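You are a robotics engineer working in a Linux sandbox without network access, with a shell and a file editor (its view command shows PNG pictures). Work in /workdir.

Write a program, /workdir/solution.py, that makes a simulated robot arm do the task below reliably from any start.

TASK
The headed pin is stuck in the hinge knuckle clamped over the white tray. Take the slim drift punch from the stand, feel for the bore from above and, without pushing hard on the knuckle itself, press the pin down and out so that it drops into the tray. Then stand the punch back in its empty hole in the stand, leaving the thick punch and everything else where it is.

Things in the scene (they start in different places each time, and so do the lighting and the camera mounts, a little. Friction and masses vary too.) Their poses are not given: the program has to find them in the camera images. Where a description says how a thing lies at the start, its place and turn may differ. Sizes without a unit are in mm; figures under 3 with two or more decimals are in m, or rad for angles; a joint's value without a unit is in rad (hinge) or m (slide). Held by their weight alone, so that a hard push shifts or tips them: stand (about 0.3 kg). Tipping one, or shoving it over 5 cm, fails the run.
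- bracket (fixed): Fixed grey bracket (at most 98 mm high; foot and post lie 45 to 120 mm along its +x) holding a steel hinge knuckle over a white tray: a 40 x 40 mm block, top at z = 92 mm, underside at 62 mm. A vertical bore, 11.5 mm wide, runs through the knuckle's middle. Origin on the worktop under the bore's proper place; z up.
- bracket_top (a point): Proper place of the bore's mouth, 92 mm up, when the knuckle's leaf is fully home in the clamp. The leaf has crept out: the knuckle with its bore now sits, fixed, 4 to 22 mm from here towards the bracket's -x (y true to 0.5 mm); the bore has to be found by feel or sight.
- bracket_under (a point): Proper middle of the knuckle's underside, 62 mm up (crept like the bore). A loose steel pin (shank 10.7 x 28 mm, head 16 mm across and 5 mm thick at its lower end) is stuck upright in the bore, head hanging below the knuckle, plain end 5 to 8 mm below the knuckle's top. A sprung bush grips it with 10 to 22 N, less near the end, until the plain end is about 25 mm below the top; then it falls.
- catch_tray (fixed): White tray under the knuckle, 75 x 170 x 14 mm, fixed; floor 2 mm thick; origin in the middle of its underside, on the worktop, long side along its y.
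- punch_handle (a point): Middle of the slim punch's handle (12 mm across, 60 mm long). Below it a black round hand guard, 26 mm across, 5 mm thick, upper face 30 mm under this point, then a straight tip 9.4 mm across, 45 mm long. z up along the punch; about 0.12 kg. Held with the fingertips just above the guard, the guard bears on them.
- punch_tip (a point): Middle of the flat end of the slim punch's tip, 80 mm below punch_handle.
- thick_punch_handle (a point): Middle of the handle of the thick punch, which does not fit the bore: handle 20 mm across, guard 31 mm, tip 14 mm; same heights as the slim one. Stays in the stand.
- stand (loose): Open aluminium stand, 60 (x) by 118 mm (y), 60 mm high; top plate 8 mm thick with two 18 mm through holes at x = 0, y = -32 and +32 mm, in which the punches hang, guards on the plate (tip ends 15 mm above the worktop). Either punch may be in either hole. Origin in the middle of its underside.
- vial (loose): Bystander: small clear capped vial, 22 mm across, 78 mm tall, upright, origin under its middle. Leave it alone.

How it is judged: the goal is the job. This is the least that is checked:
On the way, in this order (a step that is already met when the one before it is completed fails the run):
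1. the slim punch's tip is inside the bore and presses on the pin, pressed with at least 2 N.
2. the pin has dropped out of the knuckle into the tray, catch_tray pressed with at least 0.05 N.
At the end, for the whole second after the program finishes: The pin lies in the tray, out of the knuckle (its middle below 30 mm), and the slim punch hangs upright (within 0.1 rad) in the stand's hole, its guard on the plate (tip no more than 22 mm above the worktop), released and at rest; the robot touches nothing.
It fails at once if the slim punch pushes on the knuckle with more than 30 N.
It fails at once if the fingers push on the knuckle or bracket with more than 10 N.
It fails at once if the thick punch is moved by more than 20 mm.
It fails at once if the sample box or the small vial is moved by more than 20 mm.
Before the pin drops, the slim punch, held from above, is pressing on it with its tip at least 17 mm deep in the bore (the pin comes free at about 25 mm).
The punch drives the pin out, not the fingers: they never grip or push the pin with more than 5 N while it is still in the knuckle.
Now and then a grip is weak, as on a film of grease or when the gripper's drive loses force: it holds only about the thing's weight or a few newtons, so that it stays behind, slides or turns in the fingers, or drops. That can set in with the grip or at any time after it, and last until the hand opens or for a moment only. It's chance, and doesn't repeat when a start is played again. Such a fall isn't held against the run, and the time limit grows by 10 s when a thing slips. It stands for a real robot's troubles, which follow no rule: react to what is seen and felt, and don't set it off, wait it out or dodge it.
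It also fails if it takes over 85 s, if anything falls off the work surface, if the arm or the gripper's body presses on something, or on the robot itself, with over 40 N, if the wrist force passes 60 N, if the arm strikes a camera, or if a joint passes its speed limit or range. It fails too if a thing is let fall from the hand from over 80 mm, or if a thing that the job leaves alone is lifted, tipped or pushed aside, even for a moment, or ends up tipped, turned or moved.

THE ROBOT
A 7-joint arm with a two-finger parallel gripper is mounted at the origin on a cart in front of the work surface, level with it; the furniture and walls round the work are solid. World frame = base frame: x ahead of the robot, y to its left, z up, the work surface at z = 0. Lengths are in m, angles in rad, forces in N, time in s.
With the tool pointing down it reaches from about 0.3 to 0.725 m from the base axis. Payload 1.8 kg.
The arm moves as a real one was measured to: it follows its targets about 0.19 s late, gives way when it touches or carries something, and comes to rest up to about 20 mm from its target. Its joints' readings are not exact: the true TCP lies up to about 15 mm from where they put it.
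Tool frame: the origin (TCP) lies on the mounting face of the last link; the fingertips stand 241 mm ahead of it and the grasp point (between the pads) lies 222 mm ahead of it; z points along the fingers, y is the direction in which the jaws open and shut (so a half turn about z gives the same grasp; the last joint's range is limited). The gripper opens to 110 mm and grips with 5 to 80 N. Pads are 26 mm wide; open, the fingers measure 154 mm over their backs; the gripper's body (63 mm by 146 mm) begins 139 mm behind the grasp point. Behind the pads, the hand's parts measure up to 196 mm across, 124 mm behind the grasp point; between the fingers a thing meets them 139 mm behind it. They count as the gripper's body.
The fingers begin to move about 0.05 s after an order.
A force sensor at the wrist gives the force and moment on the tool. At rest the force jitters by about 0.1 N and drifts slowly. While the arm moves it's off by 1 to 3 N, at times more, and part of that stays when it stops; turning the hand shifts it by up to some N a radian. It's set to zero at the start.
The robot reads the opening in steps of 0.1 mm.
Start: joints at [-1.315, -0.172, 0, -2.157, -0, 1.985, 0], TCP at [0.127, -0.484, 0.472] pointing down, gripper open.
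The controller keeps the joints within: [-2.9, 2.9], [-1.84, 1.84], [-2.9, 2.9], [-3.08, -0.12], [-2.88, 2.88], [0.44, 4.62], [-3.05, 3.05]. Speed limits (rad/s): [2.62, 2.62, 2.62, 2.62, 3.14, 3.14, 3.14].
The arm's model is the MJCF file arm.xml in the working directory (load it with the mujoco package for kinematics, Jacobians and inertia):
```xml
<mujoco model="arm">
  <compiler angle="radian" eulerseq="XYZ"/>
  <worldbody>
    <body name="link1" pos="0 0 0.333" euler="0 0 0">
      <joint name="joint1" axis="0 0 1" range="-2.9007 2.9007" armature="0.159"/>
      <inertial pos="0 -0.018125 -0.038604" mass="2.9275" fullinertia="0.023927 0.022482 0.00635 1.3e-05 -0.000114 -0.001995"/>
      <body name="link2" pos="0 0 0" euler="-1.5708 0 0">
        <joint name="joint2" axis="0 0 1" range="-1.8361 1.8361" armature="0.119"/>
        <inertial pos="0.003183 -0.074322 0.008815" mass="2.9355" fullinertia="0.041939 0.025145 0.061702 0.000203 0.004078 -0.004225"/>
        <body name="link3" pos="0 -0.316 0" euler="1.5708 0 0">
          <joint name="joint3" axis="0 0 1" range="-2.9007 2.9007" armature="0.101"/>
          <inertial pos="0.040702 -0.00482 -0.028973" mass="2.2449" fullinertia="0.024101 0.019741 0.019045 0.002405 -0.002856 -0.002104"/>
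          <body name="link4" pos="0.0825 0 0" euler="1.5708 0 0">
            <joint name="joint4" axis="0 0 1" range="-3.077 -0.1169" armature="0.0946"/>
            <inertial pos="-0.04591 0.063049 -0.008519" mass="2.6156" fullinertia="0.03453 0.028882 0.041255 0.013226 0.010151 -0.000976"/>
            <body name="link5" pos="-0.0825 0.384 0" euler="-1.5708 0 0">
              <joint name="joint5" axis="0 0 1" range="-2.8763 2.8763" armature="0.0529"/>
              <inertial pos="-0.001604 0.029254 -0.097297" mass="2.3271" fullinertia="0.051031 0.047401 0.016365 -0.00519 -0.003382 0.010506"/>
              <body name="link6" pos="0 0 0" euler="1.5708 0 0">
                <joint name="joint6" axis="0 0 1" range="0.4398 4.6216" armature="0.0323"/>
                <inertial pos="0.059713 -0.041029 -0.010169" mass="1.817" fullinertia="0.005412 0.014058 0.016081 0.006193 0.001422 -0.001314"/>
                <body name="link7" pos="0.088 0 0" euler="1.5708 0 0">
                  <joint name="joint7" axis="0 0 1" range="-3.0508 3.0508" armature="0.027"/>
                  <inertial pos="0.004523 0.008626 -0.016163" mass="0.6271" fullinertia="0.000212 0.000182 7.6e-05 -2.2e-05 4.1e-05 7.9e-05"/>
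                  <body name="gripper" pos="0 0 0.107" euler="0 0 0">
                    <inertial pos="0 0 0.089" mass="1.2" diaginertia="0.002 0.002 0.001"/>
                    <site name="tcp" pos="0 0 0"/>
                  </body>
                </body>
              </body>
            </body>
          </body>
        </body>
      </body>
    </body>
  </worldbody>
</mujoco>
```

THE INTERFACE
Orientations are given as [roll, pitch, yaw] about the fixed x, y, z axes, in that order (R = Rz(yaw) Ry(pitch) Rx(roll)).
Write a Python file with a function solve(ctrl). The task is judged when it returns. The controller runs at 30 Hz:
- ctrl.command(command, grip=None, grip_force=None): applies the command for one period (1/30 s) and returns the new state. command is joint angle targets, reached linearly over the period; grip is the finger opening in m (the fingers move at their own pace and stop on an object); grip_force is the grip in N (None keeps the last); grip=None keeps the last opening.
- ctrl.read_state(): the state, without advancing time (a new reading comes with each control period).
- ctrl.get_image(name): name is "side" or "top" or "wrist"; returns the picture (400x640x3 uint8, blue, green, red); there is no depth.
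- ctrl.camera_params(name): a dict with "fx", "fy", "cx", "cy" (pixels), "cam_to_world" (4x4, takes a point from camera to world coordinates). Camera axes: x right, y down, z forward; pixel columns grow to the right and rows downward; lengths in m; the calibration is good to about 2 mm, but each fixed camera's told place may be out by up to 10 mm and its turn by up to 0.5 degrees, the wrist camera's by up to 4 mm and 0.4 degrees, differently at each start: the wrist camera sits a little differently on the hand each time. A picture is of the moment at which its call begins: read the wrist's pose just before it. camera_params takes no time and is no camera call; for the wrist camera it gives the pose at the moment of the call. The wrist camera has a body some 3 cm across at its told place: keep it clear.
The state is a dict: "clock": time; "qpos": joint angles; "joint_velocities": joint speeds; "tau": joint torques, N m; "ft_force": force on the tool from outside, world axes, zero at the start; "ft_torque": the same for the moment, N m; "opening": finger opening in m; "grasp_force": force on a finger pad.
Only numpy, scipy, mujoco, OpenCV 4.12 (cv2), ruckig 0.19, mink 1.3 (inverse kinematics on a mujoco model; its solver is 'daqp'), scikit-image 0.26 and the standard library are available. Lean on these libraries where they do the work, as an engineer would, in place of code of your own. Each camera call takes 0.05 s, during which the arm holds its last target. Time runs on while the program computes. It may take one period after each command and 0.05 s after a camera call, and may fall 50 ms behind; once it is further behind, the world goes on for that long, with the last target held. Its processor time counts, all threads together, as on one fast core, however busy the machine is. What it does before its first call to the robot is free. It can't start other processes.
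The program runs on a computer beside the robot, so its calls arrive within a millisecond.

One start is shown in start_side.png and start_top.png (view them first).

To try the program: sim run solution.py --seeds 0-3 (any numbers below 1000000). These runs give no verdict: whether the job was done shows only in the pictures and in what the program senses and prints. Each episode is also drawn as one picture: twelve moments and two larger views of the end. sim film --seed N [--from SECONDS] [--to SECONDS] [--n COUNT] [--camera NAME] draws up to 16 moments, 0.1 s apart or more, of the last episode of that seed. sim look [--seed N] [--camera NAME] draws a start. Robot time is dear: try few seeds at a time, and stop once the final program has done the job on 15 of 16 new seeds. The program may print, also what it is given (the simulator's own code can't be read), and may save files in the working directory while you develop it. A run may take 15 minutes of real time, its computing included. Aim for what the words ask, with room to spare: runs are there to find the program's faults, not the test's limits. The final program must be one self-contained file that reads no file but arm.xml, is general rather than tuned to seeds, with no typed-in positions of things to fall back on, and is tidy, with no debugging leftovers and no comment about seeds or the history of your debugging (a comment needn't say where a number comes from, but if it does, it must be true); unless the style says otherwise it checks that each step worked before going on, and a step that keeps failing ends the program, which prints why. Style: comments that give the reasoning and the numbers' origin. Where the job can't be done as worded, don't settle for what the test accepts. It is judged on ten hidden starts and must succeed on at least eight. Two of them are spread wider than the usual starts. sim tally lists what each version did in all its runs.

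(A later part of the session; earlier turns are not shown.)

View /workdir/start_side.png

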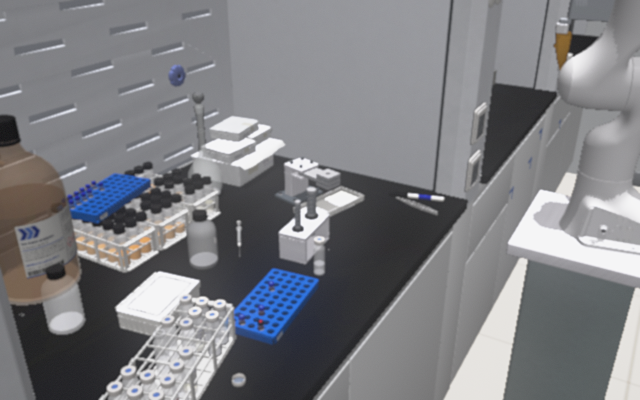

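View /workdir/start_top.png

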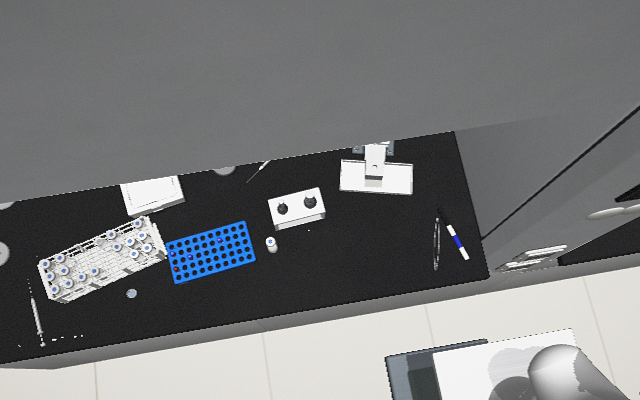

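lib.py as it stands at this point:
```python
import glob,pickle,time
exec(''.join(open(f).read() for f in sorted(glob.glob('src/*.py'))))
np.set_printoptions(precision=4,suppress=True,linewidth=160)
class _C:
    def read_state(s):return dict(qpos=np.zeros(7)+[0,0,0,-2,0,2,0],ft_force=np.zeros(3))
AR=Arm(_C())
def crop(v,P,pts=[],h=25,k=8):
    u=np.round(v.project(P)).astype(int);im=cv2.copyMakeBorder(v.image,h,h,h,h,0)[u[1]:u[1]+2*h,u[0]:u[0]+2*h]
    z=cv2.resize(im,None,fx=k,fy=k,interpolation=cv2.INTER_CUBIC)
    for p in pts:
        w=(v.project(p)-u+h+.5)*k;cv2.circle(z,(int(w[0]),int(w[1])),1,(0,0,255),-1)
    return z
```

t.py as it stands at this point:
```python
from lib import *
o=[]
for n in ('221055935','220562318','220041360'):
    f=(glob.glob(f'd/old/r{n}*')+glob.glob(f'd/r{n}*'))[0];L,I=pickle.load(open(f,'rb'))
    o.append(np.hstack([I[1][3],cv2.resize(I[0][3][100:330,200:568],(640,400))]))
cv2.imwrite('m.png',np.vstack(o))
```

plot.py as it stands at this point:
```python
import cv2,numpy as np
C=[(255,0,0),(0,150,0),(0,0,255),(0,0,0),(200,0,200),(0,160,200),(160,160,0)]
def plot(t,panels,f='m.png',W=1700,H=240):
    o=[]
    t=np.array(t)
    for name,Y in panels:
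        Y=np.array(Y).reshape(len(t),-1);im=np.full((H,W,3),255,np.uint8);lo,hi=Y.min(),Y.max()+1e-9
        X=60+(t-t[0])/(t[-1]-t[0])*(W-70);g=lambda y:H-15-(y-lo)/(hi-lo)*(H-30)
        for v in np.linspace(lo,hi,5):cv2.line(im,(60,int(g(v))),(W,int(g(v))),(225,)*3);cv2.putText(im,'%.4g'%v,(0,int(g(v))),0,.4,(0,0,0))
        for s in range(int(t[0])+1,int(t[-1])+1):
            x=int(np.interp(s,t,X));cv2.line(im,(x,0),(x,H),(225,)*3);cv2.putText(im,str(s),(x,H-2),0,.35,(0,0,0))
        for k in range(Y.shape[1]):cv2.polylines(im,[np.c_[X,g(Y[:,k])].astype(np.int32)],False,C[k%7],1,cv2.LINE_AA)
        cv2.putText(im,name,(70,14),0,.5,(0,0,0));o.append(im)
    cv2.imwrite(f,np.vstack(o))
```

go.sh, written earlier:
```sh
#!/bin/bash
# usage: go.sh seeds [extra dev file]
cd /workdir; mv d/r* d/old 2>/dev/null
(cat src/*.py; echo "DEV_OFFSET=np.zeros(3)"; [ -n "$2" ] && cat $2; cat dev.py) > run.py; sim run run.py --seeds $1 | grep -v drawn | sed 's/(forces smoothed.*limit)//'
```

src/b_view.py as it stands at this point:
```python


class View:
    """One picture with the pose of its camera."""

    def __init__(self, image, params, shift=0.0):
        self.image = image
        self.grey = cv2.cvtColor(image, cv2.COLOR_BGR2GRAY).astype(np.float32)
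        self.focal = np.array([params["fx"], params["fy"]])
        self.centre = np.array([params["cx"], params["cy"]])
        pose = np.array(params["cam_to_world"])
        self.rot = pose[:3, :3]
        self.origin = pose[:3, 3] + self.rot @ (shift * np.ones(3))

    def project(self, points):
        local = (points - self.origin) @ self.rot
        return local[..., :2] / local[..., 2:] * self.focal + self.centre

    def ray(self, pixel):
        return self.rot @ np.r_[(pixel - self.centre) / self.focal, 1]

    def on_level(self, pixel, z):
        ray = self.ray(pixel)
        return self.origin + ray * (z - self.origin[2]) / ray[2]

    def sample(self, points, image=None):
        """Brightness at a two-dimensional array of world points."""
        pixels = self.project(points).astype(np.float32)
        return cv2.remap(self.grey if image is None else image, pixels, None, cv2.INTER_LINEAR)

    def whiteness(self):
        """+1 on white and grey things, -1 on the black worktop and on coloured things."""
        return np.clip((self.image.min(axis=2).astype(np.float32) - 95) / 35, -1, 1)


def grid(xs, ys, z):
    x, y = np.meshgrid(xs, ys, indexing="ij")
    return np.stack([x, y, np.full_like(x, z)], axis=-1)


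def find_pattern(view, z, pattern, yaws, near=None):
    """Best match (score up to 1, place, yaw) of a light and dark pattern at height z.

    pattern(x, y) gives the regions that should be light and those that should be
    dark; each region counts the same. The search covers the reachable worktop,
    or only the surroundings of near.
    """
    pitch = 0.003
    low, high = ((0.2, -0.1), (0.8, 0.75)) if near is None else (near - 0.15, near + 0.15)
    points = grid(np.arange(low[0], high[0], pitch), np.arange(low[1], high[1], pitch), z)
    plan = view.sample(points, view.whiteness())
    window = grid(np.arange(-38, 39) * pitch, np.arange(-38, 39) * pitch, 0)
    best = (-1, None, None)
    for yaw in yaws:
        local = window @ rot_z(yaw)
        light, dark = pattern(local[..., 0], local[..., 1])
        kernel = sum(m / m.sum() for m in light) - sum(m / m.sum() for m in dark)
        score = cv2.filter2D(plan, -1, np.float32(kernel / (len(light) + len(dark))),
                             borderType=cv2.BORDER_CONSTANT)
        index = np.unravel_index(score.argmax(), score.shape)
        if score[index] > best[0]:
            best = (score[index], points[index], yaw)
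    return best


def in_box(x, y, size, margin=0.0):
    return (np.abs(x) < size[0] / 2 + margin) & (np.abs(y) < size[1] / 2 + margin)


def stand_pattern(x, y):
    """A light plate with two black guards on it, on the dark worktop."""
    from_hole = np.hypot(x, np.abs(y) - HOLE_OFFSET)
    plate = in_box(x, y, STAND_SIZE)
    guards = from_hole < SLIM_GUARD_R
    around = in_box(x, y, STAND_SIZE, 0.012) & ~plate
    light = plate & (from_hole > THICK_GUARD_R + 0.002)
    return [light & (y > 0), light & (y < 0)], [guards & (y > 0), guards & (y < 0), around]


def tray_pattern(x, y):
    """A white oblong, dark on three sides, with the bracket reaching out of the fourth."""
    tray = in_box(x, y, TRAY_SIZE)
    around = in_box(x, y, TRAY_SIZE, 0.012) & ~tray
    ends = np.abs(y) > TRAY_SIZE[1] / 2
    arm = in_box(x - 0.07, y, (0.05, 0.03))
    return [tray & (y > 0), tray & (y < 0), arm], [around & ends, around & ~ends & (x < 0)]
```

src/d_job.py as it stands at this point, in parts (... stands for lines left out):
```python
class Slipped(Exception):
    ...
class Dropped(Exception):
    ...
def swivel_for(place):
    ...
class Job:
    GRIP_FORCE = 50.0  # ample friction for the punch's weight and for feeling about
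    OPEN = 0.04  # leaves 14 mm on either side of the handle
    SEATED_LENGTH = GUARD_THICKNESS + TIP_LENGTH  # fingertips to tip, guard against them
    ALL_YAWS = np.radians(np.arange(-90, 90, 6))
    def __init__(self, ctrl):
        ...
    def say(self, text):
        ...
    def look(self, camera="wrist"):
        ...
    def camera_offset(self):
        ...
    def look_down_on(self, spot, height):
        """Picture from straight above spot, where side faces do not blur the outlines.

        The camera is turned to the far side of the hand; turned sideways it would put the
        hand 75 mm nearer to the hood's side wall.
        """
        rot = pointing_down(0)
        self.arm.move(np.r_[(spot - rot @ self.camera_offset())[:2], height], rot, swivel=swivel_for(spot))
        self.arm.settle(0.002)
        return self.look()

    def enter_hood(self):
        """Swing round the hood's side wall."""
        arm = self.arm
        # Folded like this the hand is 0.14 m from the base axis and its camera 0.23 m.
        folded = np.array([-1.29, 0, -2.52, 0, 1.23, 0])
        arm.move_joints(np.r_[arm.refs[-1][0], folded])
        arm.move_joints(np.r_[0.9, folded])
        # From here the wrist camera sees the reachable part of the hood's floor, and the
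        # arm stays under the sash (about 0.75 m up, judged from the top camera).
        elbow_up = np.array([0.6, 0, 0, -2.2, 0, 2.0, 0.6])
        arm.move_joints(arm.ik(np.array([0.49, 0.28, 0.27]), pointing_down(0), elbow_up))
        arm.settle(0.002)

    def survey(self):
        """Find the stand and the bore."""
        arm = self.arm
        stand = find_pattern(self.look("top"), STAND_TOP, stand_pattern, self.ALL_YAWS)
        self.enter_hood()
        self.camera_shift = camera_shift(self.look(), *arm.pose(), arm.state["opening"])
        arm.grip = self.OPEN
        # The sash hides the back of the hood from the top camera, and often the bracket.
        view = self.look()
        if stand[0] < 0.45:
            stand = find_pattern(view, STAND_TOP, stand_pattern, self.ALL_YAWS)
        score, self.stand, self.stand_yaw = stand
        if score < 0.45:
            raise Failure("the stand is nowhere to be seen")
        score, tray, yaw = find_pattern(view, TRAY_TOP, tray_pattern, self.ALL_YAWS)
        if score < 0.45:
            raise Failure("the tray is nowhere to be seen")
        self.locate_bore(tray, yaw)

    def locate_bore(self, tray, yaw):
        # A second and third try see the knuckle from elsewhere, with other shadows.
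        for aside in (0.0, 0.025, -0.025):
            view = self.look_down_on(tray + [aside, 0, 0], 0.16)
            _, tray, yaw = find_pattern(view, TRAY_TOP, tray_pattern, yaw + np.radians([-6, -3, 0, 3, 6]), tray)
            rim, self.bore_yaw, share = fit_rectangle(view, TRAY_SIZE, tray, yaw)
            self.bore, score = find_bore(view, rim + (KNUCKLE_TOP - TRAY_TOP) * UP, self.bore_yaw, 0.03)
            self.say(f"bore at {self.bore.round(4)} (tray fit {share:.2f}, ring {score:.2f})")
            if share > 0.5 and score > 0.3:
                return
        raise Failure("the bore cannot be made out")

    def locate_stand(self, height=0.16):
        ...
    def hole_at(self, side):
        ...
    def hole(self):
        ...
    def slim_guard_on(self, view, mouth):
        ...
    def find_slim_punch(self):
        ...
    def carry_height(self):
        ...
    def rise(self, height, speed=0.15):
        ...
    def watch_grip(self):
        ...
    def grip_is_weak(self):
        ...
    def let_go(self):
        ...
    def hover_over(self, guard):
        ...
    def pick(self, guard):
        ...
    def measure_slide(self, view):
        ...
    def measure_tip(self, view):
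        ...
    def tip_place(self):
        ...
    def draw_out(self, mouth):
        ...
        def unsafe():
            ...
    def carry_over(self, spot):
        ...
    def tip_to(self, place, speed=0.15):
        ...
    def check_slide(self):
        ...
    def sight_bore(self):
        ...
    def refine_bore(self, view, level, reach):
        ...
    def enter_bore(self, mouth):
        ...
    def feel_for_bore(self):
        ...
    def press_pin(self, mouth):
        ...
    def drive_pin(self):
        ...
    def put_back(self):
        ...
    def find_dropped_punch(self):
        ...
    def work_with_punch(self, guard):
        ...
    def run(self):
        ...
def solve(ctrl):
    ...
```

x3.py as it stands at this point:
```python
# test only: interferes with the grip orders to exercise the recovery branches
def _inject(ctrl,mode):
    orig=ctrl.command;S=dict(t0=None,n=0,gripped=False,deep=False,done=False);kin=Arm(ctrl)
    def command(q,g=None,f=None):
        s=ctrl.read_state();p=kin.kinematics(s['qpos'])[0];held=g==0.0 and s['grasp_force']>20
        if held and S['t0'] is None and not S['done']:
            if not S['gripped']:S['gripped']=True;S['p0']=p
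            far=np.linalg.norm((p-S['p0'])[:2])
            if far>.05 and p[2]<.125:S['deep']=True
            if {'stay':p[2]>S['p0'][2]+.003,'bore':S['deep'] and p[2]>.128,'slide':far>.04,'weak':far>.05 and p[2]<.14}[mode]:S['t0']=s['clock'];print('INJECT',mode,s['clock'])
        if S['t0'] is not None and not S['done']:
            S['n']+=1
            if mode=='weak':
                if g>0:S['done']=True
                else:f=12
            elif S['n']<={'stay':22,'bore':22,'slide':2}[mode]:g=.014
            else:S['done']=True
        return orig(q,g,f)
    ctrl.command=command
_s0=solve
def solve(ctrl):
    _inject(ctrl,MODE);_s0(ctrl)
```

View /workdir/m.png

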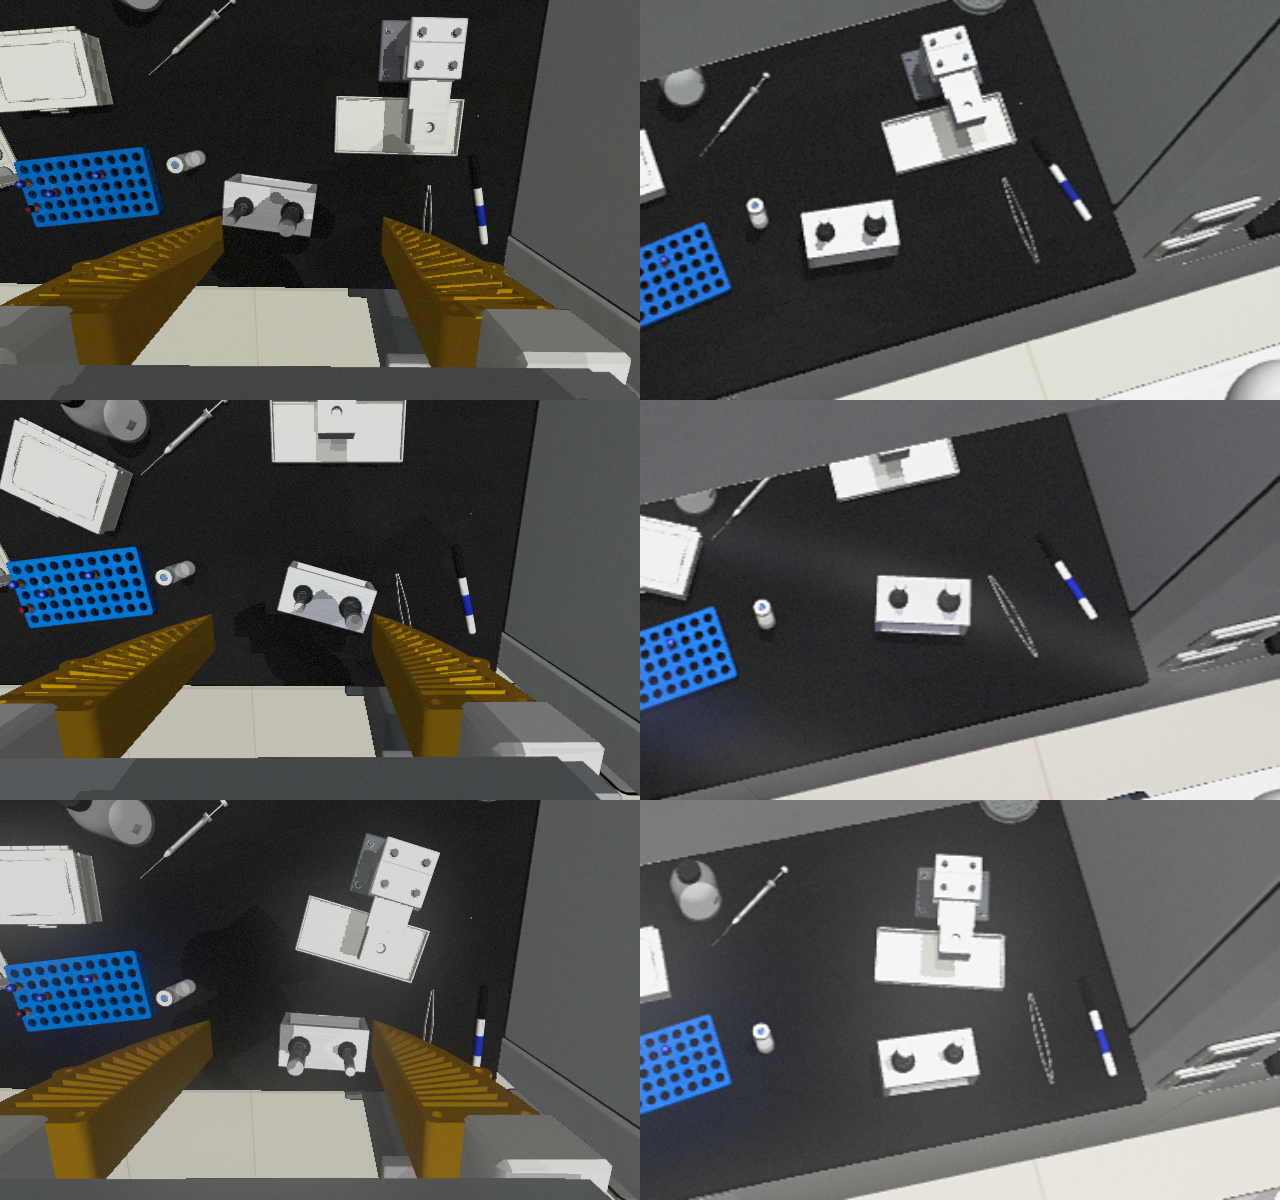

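```bash
cd /workdir; python - <<'E'
s=open('src/b_view.py').read()
s=s[:s.index('def find_pattern')]+'''def find_pattern(view, pattern, yaws, near=None):
    """Best match (score up to 1, place, yaw) of a pattern of light and dark regions.

    pattern(x, y) lists the regions as (mask, height, +1 for light or -1 for dark); the
    place is given at the first one's height. The worst region makes half the score, so
    that clutter which fits only some of them loses. The search covers the hood's floor
    within the arm's reach, or only the surroundings of near.
    """
    pitch, half = 0.003, 38
    low, high = (np.add(WALL_EDGE, 0.03), (0.75, 0.6)) if near is None else (near - 0.045, near + 0.045)
    xs, ys = (np.arange(low[i] - half * pitch, high[i] + half * pitch, pitch) for i in (0, 1))
    steps = np.arange(-half, half + 1) * pitch
    window = grid(steps, steps, 0)
    whiteness = view.whiteness()
    heights = [z for _, z, _ in pattern(window[..., 0], window[..., 1])]
    plans = {z: view.sample(grid(xs, ys, z), whiteness) for z in set(heights)}
    best = (-np.inf, None, None)
    for yaw in yaws:
        local = window @ rot_z(yaw)
        fits = [cv2.matchTemplate(plans[z], np.float32(sign * mask / mask.sum()), cv2.TM_CCORR)
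                for mask, z, sign in pattern(local[..., 0], local[..., 1])]
        score = (np.mean(fits, axis=0) + np.min(fits, axis=0)) / 2
        i, j = np.unravel_index(score.argmax(), score.shape)
        if score[i, j] > best[0]:
            best = (score[i, j], np.array([xs[i + half], ys[j + half], heights[0]]), yaw)
    return best


def in_box(x, y, size, margin=0.0):
    return (np.abs(x) < size[0] / 2 + margin) & (np.abs(y) < size[1] / 2 + margin)


def stand_pattern(x, y):
    """A light plate with two black guards on it, on the dark worktop."""
    from_hole = np.hypot(x, np.abs(y) - HOLE_OFFSET)
    plate = in_box(x, y, STAND_SIZE) & (from_hole > THICK_GUARD_R + 0.002)
    guards = from_hole < SLIM_GUARD_R
    around = in_box(x, y, STAND_SIZE, 0.022) & ~in_box(x, y, STAND_SIZE, 0.002)
    return [(plate & (y > 0), STAND_TOP, 1), (plate & (y < 0), STAND_TOP, 1), (around, STAND_TOP, -1),
            (guards & (y > 0), STAND_TOP + GUARD_THICKNESS, -1), (guards & (y < 0), STAND_TOP + GUARD_THICKNESS, -1)]


def tray_pattern(x, y):
    """A white oblong with dark worktop round it, and the bracket's arm reaching over one side."""
    tray = in_box(x, y, TRAY_SIZE)
    around = in_box(x, y, TRAY_SIZE, 0.014) & ~in_box(x, y, TRAY_SIZE, 0.002)
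    ends = np.abs(y) > TRAY_SIZE[1] / 2
    return [(tray & (y > 0), TRAY_TOP, 1), (tray & (y < 0), TRAY_TOP, 1),
            (around & ends & (y > 0), TRAY_TOP, -1), (around & ends & (y < 0), TRAY_TOP, -1),
            (around & ~ends & (x < 0), TRAY_TOP, -1), (in_box(x - 0.045, y, (0.09, 0.025)), KNUCKLE_TOP, 1)]
'''
open('src/b_view.py','w').write(s)
s=open('src/d_job.py').read()
s=s.replace("STAND_TOP, stand_pattern","stand_pattern").replace("TRAY_TOP, tray_pattern","tray_pattern").replace("[0.49, 0.28, 0.27]","[0.53, 0.27, 0.27]")
open('src/d_job.py','w').write(s)
E
cat > t.py <<'E'
from lib import *
Y=Job.ALL_YAWS
def both(i,pat,r):
    v=View(i[3],i[2]);sc,p,y=find_pattern(v,pat,Y);im=i[3].copy();cv2.circle(im,tuple(int(x) for x in v.project(p)),r,(25,25,25),-1)
    return '%.2f/%.2f (%.3f %.3f %5.2f)'%(sc,find_pattern(View(im,i[2]),pat,Y)[0],*p[:2],y)
for f in sorted(glob.glob('d/old/r*')+glob.glob('d/r*'))[7:]:
    L,I=pickle.load(open(f,'rb'));t=time.time()
    print(f[-12:],'stand top',both(I[0],stand_pattern,42),'tray wrist',both(I[1],tray_pattern,70),'tray top',both(I[0],tray_pattern,48),round((time.time()-t)/6,2))
E
python t.py
```

```text
219644226.pk stand top 0.60/0.17 (0.421 0.327  0.21) tray wrist 0.94/0.38 (0.565 0.282 -0.21) tray top 0.90/0.28 (0.553 0.294 -0.21) 0.19
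219644989.pk stand top 0.39/0.16 (0.355 0.381 -0.21) tray wrist 0.75/0.18 (0.502 0.273  0.10) tray top 0.91/0.22 (0.484 0.273  0.10) 0.18
219646638.pk stand top 0.73/0.13 (0.397 0.204 -0.21) tray wrist 0.91/0.41 (0.592 0.204  0.21) tray top 0.91/0.37 (0.565 0.222  0.31) 0.18
219650499.pk stand top 0.47/0.16 (0.370 0.420  0.21) tray wrist 0.87/0.58 (0.568 0.198 -0.21) tray top 0.84/0.66 (0.553 0.207 -0.21) 0.19
219905870.pk stand top 0.46/0.16 (0.448 0.420 -0.21) tray wrist 0.92/0.38 (0.616 0.207 -0.21) tray top 0.95/0.25 (0.592 0.216 -0.21) 0.19
219908212.pk stand top 0.60/0.17 (0.406 0.291  0.00) tray wrist 0.76/0.54 (0.634 0.288 -0.21) tray top 0.82/0.54 (0.613 0.300 -0.21) 0.19
219948003.pk stand top 0.64/0.23 (0.472 0.234 -0.21) tray wrist 0.82/0.49 (0.613 0.201  0.21) tray top 0.86/0.38 (0.598 0.225  0.21) 0.18
219971373.pk stand top 0.44/0.10 (0.460 0.297  0.00) tray wrist 0.78/0.55 (0.634 0.297 -0.21) tray top 0.86/0.55 (0.622 0.312 -0.10) 0.18
220041360.pk stand top 0.34/0.14 (0.385 0.270  0.00) tray wrist 0.88/0.43 (0.547 0.207 -0.31) tray top 0.72/0.30 (0.523 0.219 -0.31) 0.18
220378277.pk stand top 0.57/0.12 (0.364 0.378  0.10) tray wrist 0.90/0.45 (0.532 0.102 -0.31) tray top 0.92/0.40 (0.502 0.114 -0.31) 0.2
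220464773.pk stand top 0.44/0.18 (0.490 0.399 -0.10) tray wrist 0.93/0.42 (0.601 0.312 -0.21) tray top 0.76/0.59 (0.589 0.330 -0.21) 0.18
220468291.pk stand top 0.65/0.08 (0.439 0.189  0.21) tray wrist 0.86/0.63 (0.616 0.252  0.10) tray top 0.89/0.63 (0.595 0.249  0.10) 0.18
220471902.pk stand top 0.55/0.22 (0.397 0.321  0.00) tray wrist 0.91/0.48 (0.526 0.216  0.10) tray top 0.87/0.65 (0.505 0.219  0.10) 0.18
220480045.pk stand top 0.50/0.17 (0.382 0.330  0.00) tray wrist 0.91/0.44 (0.517 0.216 -0.21) tray top 0.94/0.44 (0.499 0.216 -0.21) 0.18
220562318.pk stand top 0.62/0.17 (0.439 0.276 -0.31) tray wrist 0.48/0.41 (0.667 0.243 -0.10) tray top 0.42/0.40 (0.583 0.597  0.42) 0.18
220566202.pk stand top 0.51/0.13 (0.457 0.246  0.00) tray wrist 0.61/0.48 (0.649 0.231  0.10) tray top 0.91/0.39 (0.631 0.246  0.10) 0.18
220566251.pk stand top 0.56/0.13 (0.346 0.291  0.00) tray wrist 0.72/0.60 (0.637 0.213 -0.21) tray top 0.93/0.68 (0.610 0.219 -0.10) 0.18
220933718.pk stand top 0.69/0.21 (0.460 0.402  0.10) tray wrist 0.91/0.28 (0.562 0.204  0.10) tray top 0.92/0.20 (0.532 0.207  0.10) 0.18
221055935.pk stand top 0.78/0.25 (0.448 0.348 -0.21) tray wrist 0.76/0.37 (0.565 0.159 -0.10) tray top 0.76/0.33 (0.553 0.174 -0.10) 0.19
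221183595.pk stand top 0.57/0.14 (0.406 0.273  0.00) tray wrist 0.68/0.58 (0.643 0.282 -0.21) tray top 0.87/0.61 (0.628 0.303 -0.10) 0.18
221291002.pk stand top 0.57/0.08 (0.469 0.336  0.21) tray wrist 0.71/0.69 (0.637 0.591 -0.31) tray top 0.85/0.67 (0.616 0.279 -0.10) 0.18
```

```bash
cd /workdir; python - <<'E'
s=open('src/b_view.py').read()
def rep(a,b):
    global s
    assert s.count(a)==1,(a,s.count(a));s=s.replace(a,b)
rep("    best = (-np.inf","    # A little over the arm's 0.725 m, as the cameras' places are not exact.\n    too_far = np.hypot(xs[half:-half, None], ys[half:-half]) > 0.77\n    best = (-np.inf")
rep("np.min(fits, axis=0)) / 2\n","np.min(fits, axis=0)) / 2 - too_far\n")
rep("    guards = from_hole < SLIM_GUARD_R\n","    guards = (from_hole > HANDLE_R) & (from_hole < SLIM_GUARD_R - 0.001)\n")
s=s[:s.index("    tray = in_box(x, y, TRAY_SIZE)")]+'''    tray = in_box(x, y, TRAY_SIZE)
    around = in_box(x, y, TRAY_SIZE, 0.014) & ~in_box(x, y, TRAY_SIZE, 0.002)
    ends = np.abs(y) > TRAY_SIZE[1] / 2
    light = [tray & (y > 0.04), tray & (y < -0.04)]
    dark = [around & ends & (y > 0), around & ends & (y < 0), around & ~ends & (x < 0),
            around & (x > TRAY_SIZE[0] / 2) & (np.abs(y) > 0.06)]
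    return ([(mask, TRAY_TOP, 1) for mask in light] + [(mask, TRAY_TOP, -1) for mask in dark]
            + [(in_box(x - 0.03, y, (0.06, 0.025)), KNUCKLE_TOP, 1)])
'''
open('src/b_view.py','w').write(s)
s=open('src/d_job.py').read()
i=s.index('        stand = find_pattern(self.look("top")');j=s.index("        self.locate_bore(tray, yaw)")
s=s[:i]+'''        top = self.look("top")
        self.enter_hood()
        self.camera_shift = camera_shift(self.look(), *arm.pose(), arm.state["opening"])
        arm.grip = self.OPEN
        # The sash hides the back of the hood from the top camera and the fingers hide the
        # front from the wrist camera, so the better match of the two is taken.
        views = (top, self.look())

        def find(pattern, name):
            score, place, yaw = max((find_pattern(view, pattern, self.ALL_YAWS) for view in views),
                                    key=lambda match: match[0])
            if score < 0.25:
                raise Failure(f"the {name} is nowhere to be seen")
            self.say(f"{name} {score:.2f} {place} {yaw:.2f}")  # DEV
            return place, yaw

        self.stand, self.stand_yaw = find(stand_pattern, "stand")
        self.locate_bore(*find(tray_pattern, "tray"))'''+s[j+len("        self.locate_bore(tray, yaw)"):]
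s=s.replace("[0.53, 0.27, 0.27]","[0.55, 0.27, 0.27]").replace("sees the reachable part of the hood's floor","sees the hood's floor out to the arm's reach")
open('src/d_job.py','w').write(s)
E
sed -i "s/,round((time.time()-t)\/6,2))/,'stand wrist',both(I[1],stand_pattern,70))/" t.py; python t.py
```

```text
219644226.pk stand top 0.64/0.17 (0.421 0.327  0.21) tray wrist 0.91/0.28 (0.565 0.282 -0.21) tray top 0.87/0.01 (0.556 0.294 -0.21) stand wrist 0.81/0.18 (0.430 0.318  0.21)
219644989.pk stand top 0.39/0.16 (0.355 0.381 -0.21) tray wrist 0.70/0.01 (0.505 0.276  0.00) tray top 0.86/0.15 (0.487 0.273  0.10) stand wrist 0.31/0.15 (0.379 0.381 -0.10)
219646638.pk stand top 0.75/0.13 (0.397 0.204 -0.21) tray wrist 0.87/0.15 (0.595 0.204  0.21) tray top 0.89/0.12 (0.568 0.222  0.31) stand wrist 0.19/0.14 (0.424 0.186 -0.21)
219650499.pk stand top 0.48/0.16 (0.373 0.420  0.21) tray wrist 0.83/0.16 (0.568 0.201 -0.31) tray top 0.77/0.15 (0.556 0.207 -0.21) stand wrist 0.18/0.18 (0.697 0.195  0.10)
219905870.pk stand top 0.52/0.15 (0.448 0.420 -0.21) tray wrist 0.97/0.34 (0.616 0.207 -0.21) tray top 0.89/0.14 (0.595 0.219 -0.21) stand wrist 0.75/0.16 (0.469 0.414 -0.21)
219908212.pk stand top 0.75/0.17 (0.406 0.291  0.00) tray wrist 0.88/0.29 (0.643 0.288 -0.21) tray top 0.87/0.14 (0.619 0.300 -0.21) stand wrist 0.79/0.16 (0.427 0.279  0.00)
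219948003.pk stand top 0.71/0.23 (0.472 0.234 -0.21) tray wrist 0.85/0.31 (0.622 0.204  0.21) tray top 0.81/-0.04 (0.598 0.225  0.21) stand wrist 0.68/0.14 (0.493 0.216 -0.10)
219971373.pk stand top 0.55/0.10 (0.460 0.297  0.00) tray wrist 0.88/0.29 (0.640 0.297 -0.10) tray top 0.77/0.17 (0.625 0.312 -0.10) stand wrist 0.82/0.15 (0.475 0.282  0.00)
220041360.pk stand top 0.44/0.12 (0.385 0.270  0.00) tray wrist 0.88/0.29 (0.547 0.207 -0.31) tray top 0.68/0.25 (0.526 0.219 -0.31) stand wrist 0.70/0.17 (0.406 0.261 -0.10)
220378277.pk stand top 0.57/0.12 (0.364 0.378  0.21) tray wrist 0.90/0.19 (0.532 0.102 -0.31) tray top 0.91/0.14 (0.505 0.114 -0.31) stand wrist 0.43/0.12 (0.397 0.366  0.10)
220464773.pk stand top 0.47/0.19 (0.493 0.396 -0.10) tray wrist 0.90/0.17 (0.604 0.312 -0.21) tray top 0.72/-0.01 (0.589 0.330 -0.21) stand wrist 0.81/0.19 (0.502 0.384 -0.21)
220468291.pk stand top 0.71/0.07 (0.436 0.186  0.21) tray wrist 0.84/0.31 (0.619 0.252  0.00) tray top 0.86/0.17 (0.598 0.249  0.00) stand wrist 0.74/0.16 (0.457 0.189  0.10)
220471902.pk stand top 0.66/0.22 (0.397 0.321  0.00) tray wrist 0.89/0.26 (0.529 0.216  0.10) tray top 0.83/0.03 (0.505 0.219  0.10) stand wrist 0.78/0.16 (0.418 0.318  0.00)
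220480045.pk stand top 0.57/0.17 (0.382 0.330  0.00) tray wrist 0.90/0.30 (0.517 0.216 -0.21) tray top 0.92/0.09 (0.499 0.216 -0.21) stand wrist 0.65/0.14 (0.400 0.330  0.00)
220562318.pk stand top 0.66/0.11 (0.439 0.273 -0.31) tray wrist 0.36/0.29 (0.679 0.243  0.00) tray top 0.30/0.10 (0.634 0.258 -0.21) stand wrist 0.88/0.08 (0.472 0.258 -0.21)
220566202.pk stand top 0.62/0.12 (0.457 0.246  0.00) tray wrist 0.68/0.28 (0.664 0.234  0.10) tray top 0.74/0.15 (0.631 0.246  0.10) stand wrist 0.80/0.13 (0.487 0.234  0.00)
220566251.pk stand top 0.60/0.13 (0.343 0.291  0.00) tray wrist 0.80/0.10 (0.640 0.213 -0.10) tray top 0.86/0.17 (0.610 0.216 -0.10) stand wrist 0.28/0.17 (0.376 0.288  0.10)
220933718.pk stand top 0.77/0.20 (0.460 0.402  0.10) tray wrist 0.89/0.35 (0.562 0.204  0.10) tray top 0.88/0.10 (0.532 0.207  0.10) stand wrist 0.76/0.16 (0.493 0.399  0.00)
221055935.pk stand top 0.79/0.25 (0.448 0.348 -0.21) tray wrist 0.78/0.24 (0.565 0.156 -0.10) tray top 0.72/0.16 (0.556 0.174 -0.10) stand wrist 0.82/0.21 (0.460 0.336 -0.10)
221183595.pk stand top 0.68/0.13 (0.406 0.273  0.00) tray wrist 0.79/0.26 (0.652 0.279 -0.10) tray top 0.70/0.13 (0.634 0.303  0.00) stand wrist 0.78/0.16 (0.427 0.249 -0.10)
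221291002.pk stand top 0.64/0.07 (0.469 0.336  0.21) tray wrist 0.79/0.30 (0.646 0.273 -0.10) tray top 0.64/0.07 (0.613 0.279  0.00) stand wrist 0.72/0.15 (0.496 0.330  0.10)
```

```bash
cd /workdir; python - <<'E'
s=open('src/b_view.py').read().replace("(near - 0.045, near + 0.045)","(near - 0.055, near + 0.055)");open('src/b_view.py','w').write(s)
s=open('src/d_job.py').read()
a="        self.arm.move(np.r_[(spot - rot @ self.camera_offset())[:2], height], rot, swivel=swivel_for(spot))\n"
assert a in s
s=s.replace(a,'''        x, y, _ = spot - rot @ self.camera_offset()
        # The hand is up to 196 mm across.
        self.arm.move(np.array([x, max(y, WALL_EDGE[1] + 0.115), height]), rot, swivel=swivel_for(spot))
''');open('src/d_job.py','w').write(s)
s=open('x3.py').read()
s=s.replace("'weak':far>.05 and p[2]<.14","'weak':far>.05 and p[2]<.14,'weak0':p[2]>S['p0'][2]+.008,'weak1':far>.04").replace("if mode=='weak':","if mode.startswith('weak'):")
open('x3.py','w').write(s)
E
i=40; for m in stay weak0 weak1 weak; do (cat x3.py; echo "MODE='$m'") > x4.py; ./go.sh $i x4.py | grep -Ev "bore moved| tip \["; i=$((i+1)); done
```

```text
seed 40: ran (45.79 s, 1.24 s of it while the program computed)
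  peaks : {'wrist_N': 7.17, 'joint_speed': 0.55}
  printed:
    [  6.0 s] stand 0.66 [0.418 0.267 0.06 ] -0.21
    [  6.0 s] tray 0.87 [0.571 0.183 0.014] -0.21
    [  8.0 s] bore at [0.5723 0.1999 0.0983] (tray fit 0.92, ring 0.87)
    [ 16.4 s] punch gripped
    INJECT stay 16.7417
    [ 16.8 s] the grip has weakened to 6 N
    [ 16.8 s] setting the punch down to grip it afresh
    [ 23.2 s] punch gripped
    [ 26.3 s] slide 1.8 True
    [ 27.6 s] slide 1.8 True
    [ 29.4 s] slide 1.8 True
    [ 32.0 s] slide 1.8 True
    [ 32.0 s] depth 5.9
    [ 35.1 s] pressed 32 mm deep with up to 8 N, the pin is out
    [ 37.8 s] slide 2.5 True
    [ 44.2 s] done: the pin is out and the punch is back in the stand
    log d/r221682270.pk
1 run
seed 41: ran (65.9 s, 1.53 s of it while the program computed)
  peaks : {'wrist_N': 8.82, 'joint_speed': 0.55}
  printed:
    [  6.1 s] stand 0.54 [0.349 0.372 0.06 ] 0.21
    [  6.1 s] tray 0.83 [0.559 0.225 0.014] 0.21
    [  8.5 s] bore at [0.5898 0.2027 0.1006] (tray fit 0.92, ring 0.78)
    [ 17.8 s] punch gripped
    [ 17.9 s] the grip has weakened to 21 N
    [ 17.9 s] setting the punch down to grip it afresh
    [ 24.0 s] punch gripped
    [ 24.1 s] setting the punch down to grip it afresh
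    [ 30.1 s] punch gripped
    INJECT weak0 30.5833
    [ 30.6 s] the grip has weakened to 13 N
    [ 30.6 s] setting the punch down to grip it afresh
    [ 37.6 s] punch gripped
    [ 41.0 s] slide 0.5 True
    [ 42.2 s] slide 0.5 True
    [ 44.0 s] slide 0.5 True
    [ 46.7 s] slide 0.5 True
    [ 46.7 s] depth 6.3
    [ 49.6 s] pressed 31 mm deep with up to 10 N, the pin is out
    [ 52.6 s] slide 1.0 True
    [ 54.9 s] the tip met the stand's plate
    [ 57.0 s] the tip met the stand's plate
    [ 59.4 s] the tip met the stand's plate
    [ 61.7 s] the tip met the stand's plate
    [ 64.0 s] the tip met the stand's plate
    [ 64.5 s] giving up: cannot find the stand's hole with the punch
    log d/r221844222.pk
1 run
seed 42: ran (14.13 s, 1.28 s of it while the program computed)
  peaks : {'wrist_N': 2.24, 'joint_speed': 0.55}
  printed:
    [  6.0 s] stand 0.70 [0.415 0.234 0.06 ] 0.00
    [  6.0 s] tray 0.94 [0.604 0.306 0.014] 0.10
    [  8.2 s] bore at [0.5921 0.294  0.0988] (tray fit 0.82, ring 0.87)
    [ 12.7 s] giving up: the stand cannot be made out
    log d/r221882750.pk
1 run
seed 43: ran (46.58 s, 0.77 s of it while the program computed)
  peaks : {'wrist_N': 6.42, 'joint_speed': 0.55}
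  printed:
    [  6.0 s] stand 0.51 [0.346 0.309 0.06 ] -0.10
    [  6.0 s] tray 0.89 [0.589 0.165 0.014] 0.21
    [  7.8 s] bore at [0.5867 0.1558 0.0986] (tray fit 0.91, ring 0.85)
    [ 16.2 s] punch gripped
    [ 19.6 s] slide 0.8 True
    [ 20.9 s] slide 0.5 True
    [ 22.6 s] slide 0.8 True
    [ 25.5 s] slide 0.8 True
    [ 25.5 s] depth 6.7
    INJECT weak 26.0667
    [ 26.1 s] the grip has weakened to 13 N
    [ 28.3 s] pressed 31 mm deep with up to 8 N, the pin is out
    [ 28.3 s] setting the punch down to grip it afresh
    [ 35.6 s] punch gripped
    [ 38.8 s] slide 0.5 True
    [ 45.0 s] done: the pin is out and the punch is back in the stand
    log d/r221996463.pk
1 run
```

```bash
cd /workdir; cat > t.py <<'E'
from lib import *
def load(n):
    L,I=pickle.load(open((glob.glob(f'd/old/r{n}*')+glob.glob(f'd/r{n}*'))[0],'rb'));n,s,p,im=I[1];return L,I,camera_shift(View(im,p),*AR.kinematics(s['qpos']),s['opening'])
L,I,sh=load(221844222);print([round(i[1]['clock'],1) for i in I]);a=[I[k][3] for k in (4,5,-1)]
for n,s,p,im in I[4:]:print(round(s['clock'],1),AR.kinematics(s['qpos'])[0])
for l in L[::3]:
    s=l[2]
    if 53.5<s['clock']<55.2:print(round(s['clock'],2),s['ft_force'],AR.kinematics(s['qpos'])[0])
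v=View(I[4][3],I[4][2],sh);c=find_pattern(v,stand_pattern,Job.ALL_YAWS);print(c,fit_rectangle(v,STAND_SIZE,c[1],c[2]),v.origin)
L,I,sh=load(221882750);b=[i[3] for i in I[-3:]]
for i in I[-3:]:
    v=View(i[3],i[2],sh);c=find_pattern(v,stand_pattern,Job.ALL_YAWS);print(c,fit_rectangle(v,STAND_SIZE,c[1],c[2]),v.origin)
cv2.imwrite('m.png',np.vstack([np.hstack(a),np.hstack(b)]))
E
python t.py
```

View /workdir/m.png

```text
[0.0, 6.1, 6.7, 8.5, 10.8, 13.8, 17.8, 20.4, 24.0, 26.5, 30.1, 34.0, 37.6, 41.0, 42.2, 44.0, 46.7, 52.6]
10.8 [0.2732 0.3911 0.1597]
13.8 [0.365  0.4018 0.153 ]
17.8 [0.3662 0.4006 0.0708]
20.4 [0.3663 0.4006 0.1539]
24.0 [0.3777 0.4038 0.0706]
26.5 [0.3779 0.4038 0.1534]
30.1 [0.3805 0.4043 0.0707]
34.0 [0.3805 0.4044 0.1535]
37.6 [0.3852 0.4066 0.0707]
41.0 [0.5921 0.2157 0.2229]
42.2 [0.5933 0.1891 0.1638]
44.0 [0.5943 0.187  0.1482]
46.7 [0.59   0.199  0.1419]
52.6 [0.3704 0.4107 0.2242]
53.6 [-0.0568 -0.5311 -2.4598] [0.3669 0.4005 0.1398]
53.7 [-0.554  -0.8724 -2.2207] [0.3664 0.3998 0.1341]
53.8 [-0.0873 -0.5036 -1.1904] [0.3663 0.3993 0.1325]
53.9 [-0.0081 -0.6128 -1.2201] [0.3667 0.3996 0.1322]
54.0 [-0.1722 -0.3961 -1.5566] [0.367  0.3999 0.1318]
54.1 [-0.2233 -0.6633 -1.4598] [0.367  0.3999 0.1318]
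54.2 [-0.1837 -0.6511 -1.196 ] [0.367  0.3999 0.1318]
54.3 [ 0.2895 -0.5638 -1.1501] [0.3667 0.3996 0.1305]
54.4 [ 0.1991 -0.6072 -1.3682] [0.3667 0.3996 0.1281]
54.5 [-0.0758 -0.6153 -1.2701] [0.3668 0.3997 0.1252]
54.6 [-0.1674 -0.1766 -1.1162] [0.3667 0.3997 0.1224]
54.7 [ 0.0402 -0.1381 -1.1723] [0.3666 0.3996 0.1198]
54.8 [-0.3526  0.1265 -1.256 ] [0.3664 0.3994 0.1176]
54.9 [-0.3047 -0.6317  0.8826] [0.3664 0.3993 0.1155]
55.0 [-0.3625 -0.8914  1.326 ] [0.3668 0.3998 0.1155]
55.1 [ 0.1416 -0.389  -1.4151] [0.3669 0.3999 0.1162]
(np.float32(0.43783036), array([0.373, 0.372, 0.06 ]), np.float64(0.20943951023931956)) (array([0.3731, 0.3709, 0.0683]), np.float64(0.25541863048601093), np.float64(1.0)) [0.3466 0.3727 0.3774]
(np.float32(0.23572715), array([0.31 , 0.069, 0.06 ]), np.float64(0.9424777960769379)) (array([ -1.1181,  -6.256 , -11.3953]), np.float64(1.9625303316682685), np.float64(0.041666666666666664)) [0.4136 0.2323 0.3785]
(np.float32(0.30057773), array([0.427, 0.24 , 0.06 ]), np.float64(0.10471975511965978)) (array([0.4307, 0.2383, 0.0652]), np.float64(0.03466536660991778), np.float64(0.71875)) [0.47   0.2406 0.3782]
(np.float32(0.23121798), array([0.316, 0.069, 0.06 ]), np.float64(0.8377580409572782)) (array([0.3644, 0.2487, 0.3763]), np.float64(0.8959899872065451), np.float64(0.052083333333333336)) [0.4296 0.2368 0.379 ]
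```

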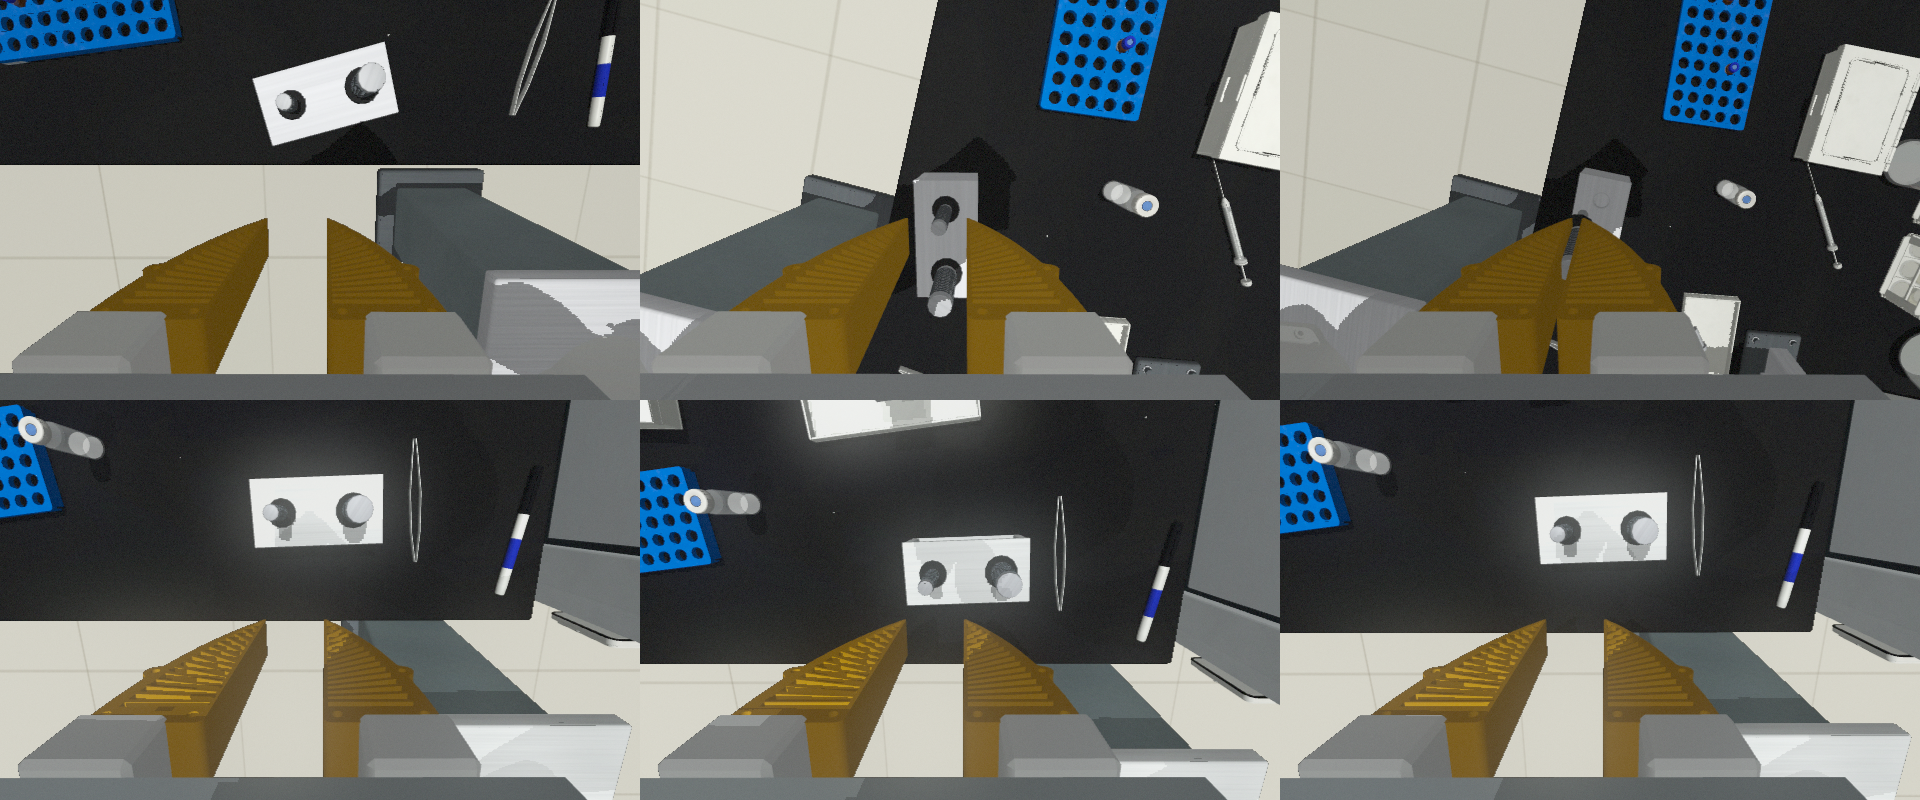

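```bash
cd /workdir; cat >> lib.py <<'E'
def load(n):
    L,I=pickle.load(open((glob.glob(f'd/old/r{n}*')+glob.glob(f'd/r{n}*'))[0],'rb'));n,s,p,im=I[1];return L,I,camera_shift(View(im,p),*AR.kinematics(s['qpos']),s['opening'])
E
cat > t.py <<'E'
from lib import *
from plot import plot
L,I,sh=load(221844222)
L=[l for l in L if 15.5<l[2]['clock']<38];t=[l[2]['clock'] for l in L];p=np.array([AR.kinematics(l[2]['qpos'])[0] for l in L])*1e3
plot(t,[('F',[l[2]['ft_force'] for l in L]),('z',p[:,2].clip(0,90)),('xy',p[:,:2]-p[0,:2]),('open',[l[2]['opening']*1e3 for l in L]),('gf',[l[2]['grasp_force'] for l in L])],H=170,W=1800)
cv2.imwrite('m.png',np.vstack([cv2.imread('m.png'),np.hstack([cv2.resize(I[k][3][140:320,240:360],None,fx=2.5,fy=2.5) for k in (5,6,7,8,9,11)])]))
L,I,sh=load(221882750);print(I[-3][3][100:125:2,262:300:2,1])
E
python t.py
```

View /workdir/m.png

```text
[[235 234 235 234 235 228 103  89  88  88  90  91  94 146 233 235 235 234 234]
 [234 234 235 234 229  93  84  88  87  88  90  96  92  94 110 236 236 236 235]
 [235 235 231 198 183 140 105  88  88  91  91  93  91  92  94 116 235 235 235]
 [234 229 204 211 214 219 206 110 101  93 124  93  92  90  91  91 182 236 235]
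 [232 193 206 205 210 216 215 203 116 109 107  95  90  88  91  87 108 235 235]
 [229 197 200 204 210 212 211 216 111 111  94 107 101  89  94  91  94 236 234]
 [218 196 198 202 206 205 208 209 154 100  93  94  98  91  92  90  91 208 235]
 [227 193 195 199 200 201 205 202 128  95  92  94  98  90  91  90  92 235 234]
 [231 185 194 199 198 199 199 195 104  87  86  94  90  95  91  88  90 234 235]
 [235 229 174 192 193 197 191 109  95  92  97  95  82  87  89  92  92 225 225]
 [234 235 230 204 161 140  98  92  89  86  89  81  83  88  83  92 132 222 221]
 [234 234 235 234 227  89  89  78  82  84  78  79  84  84  85 107 220 222 221]
 [234 234 235 234 234 154  88  79  81  82  83  82  84  85  86 146 217 217 217]]
```

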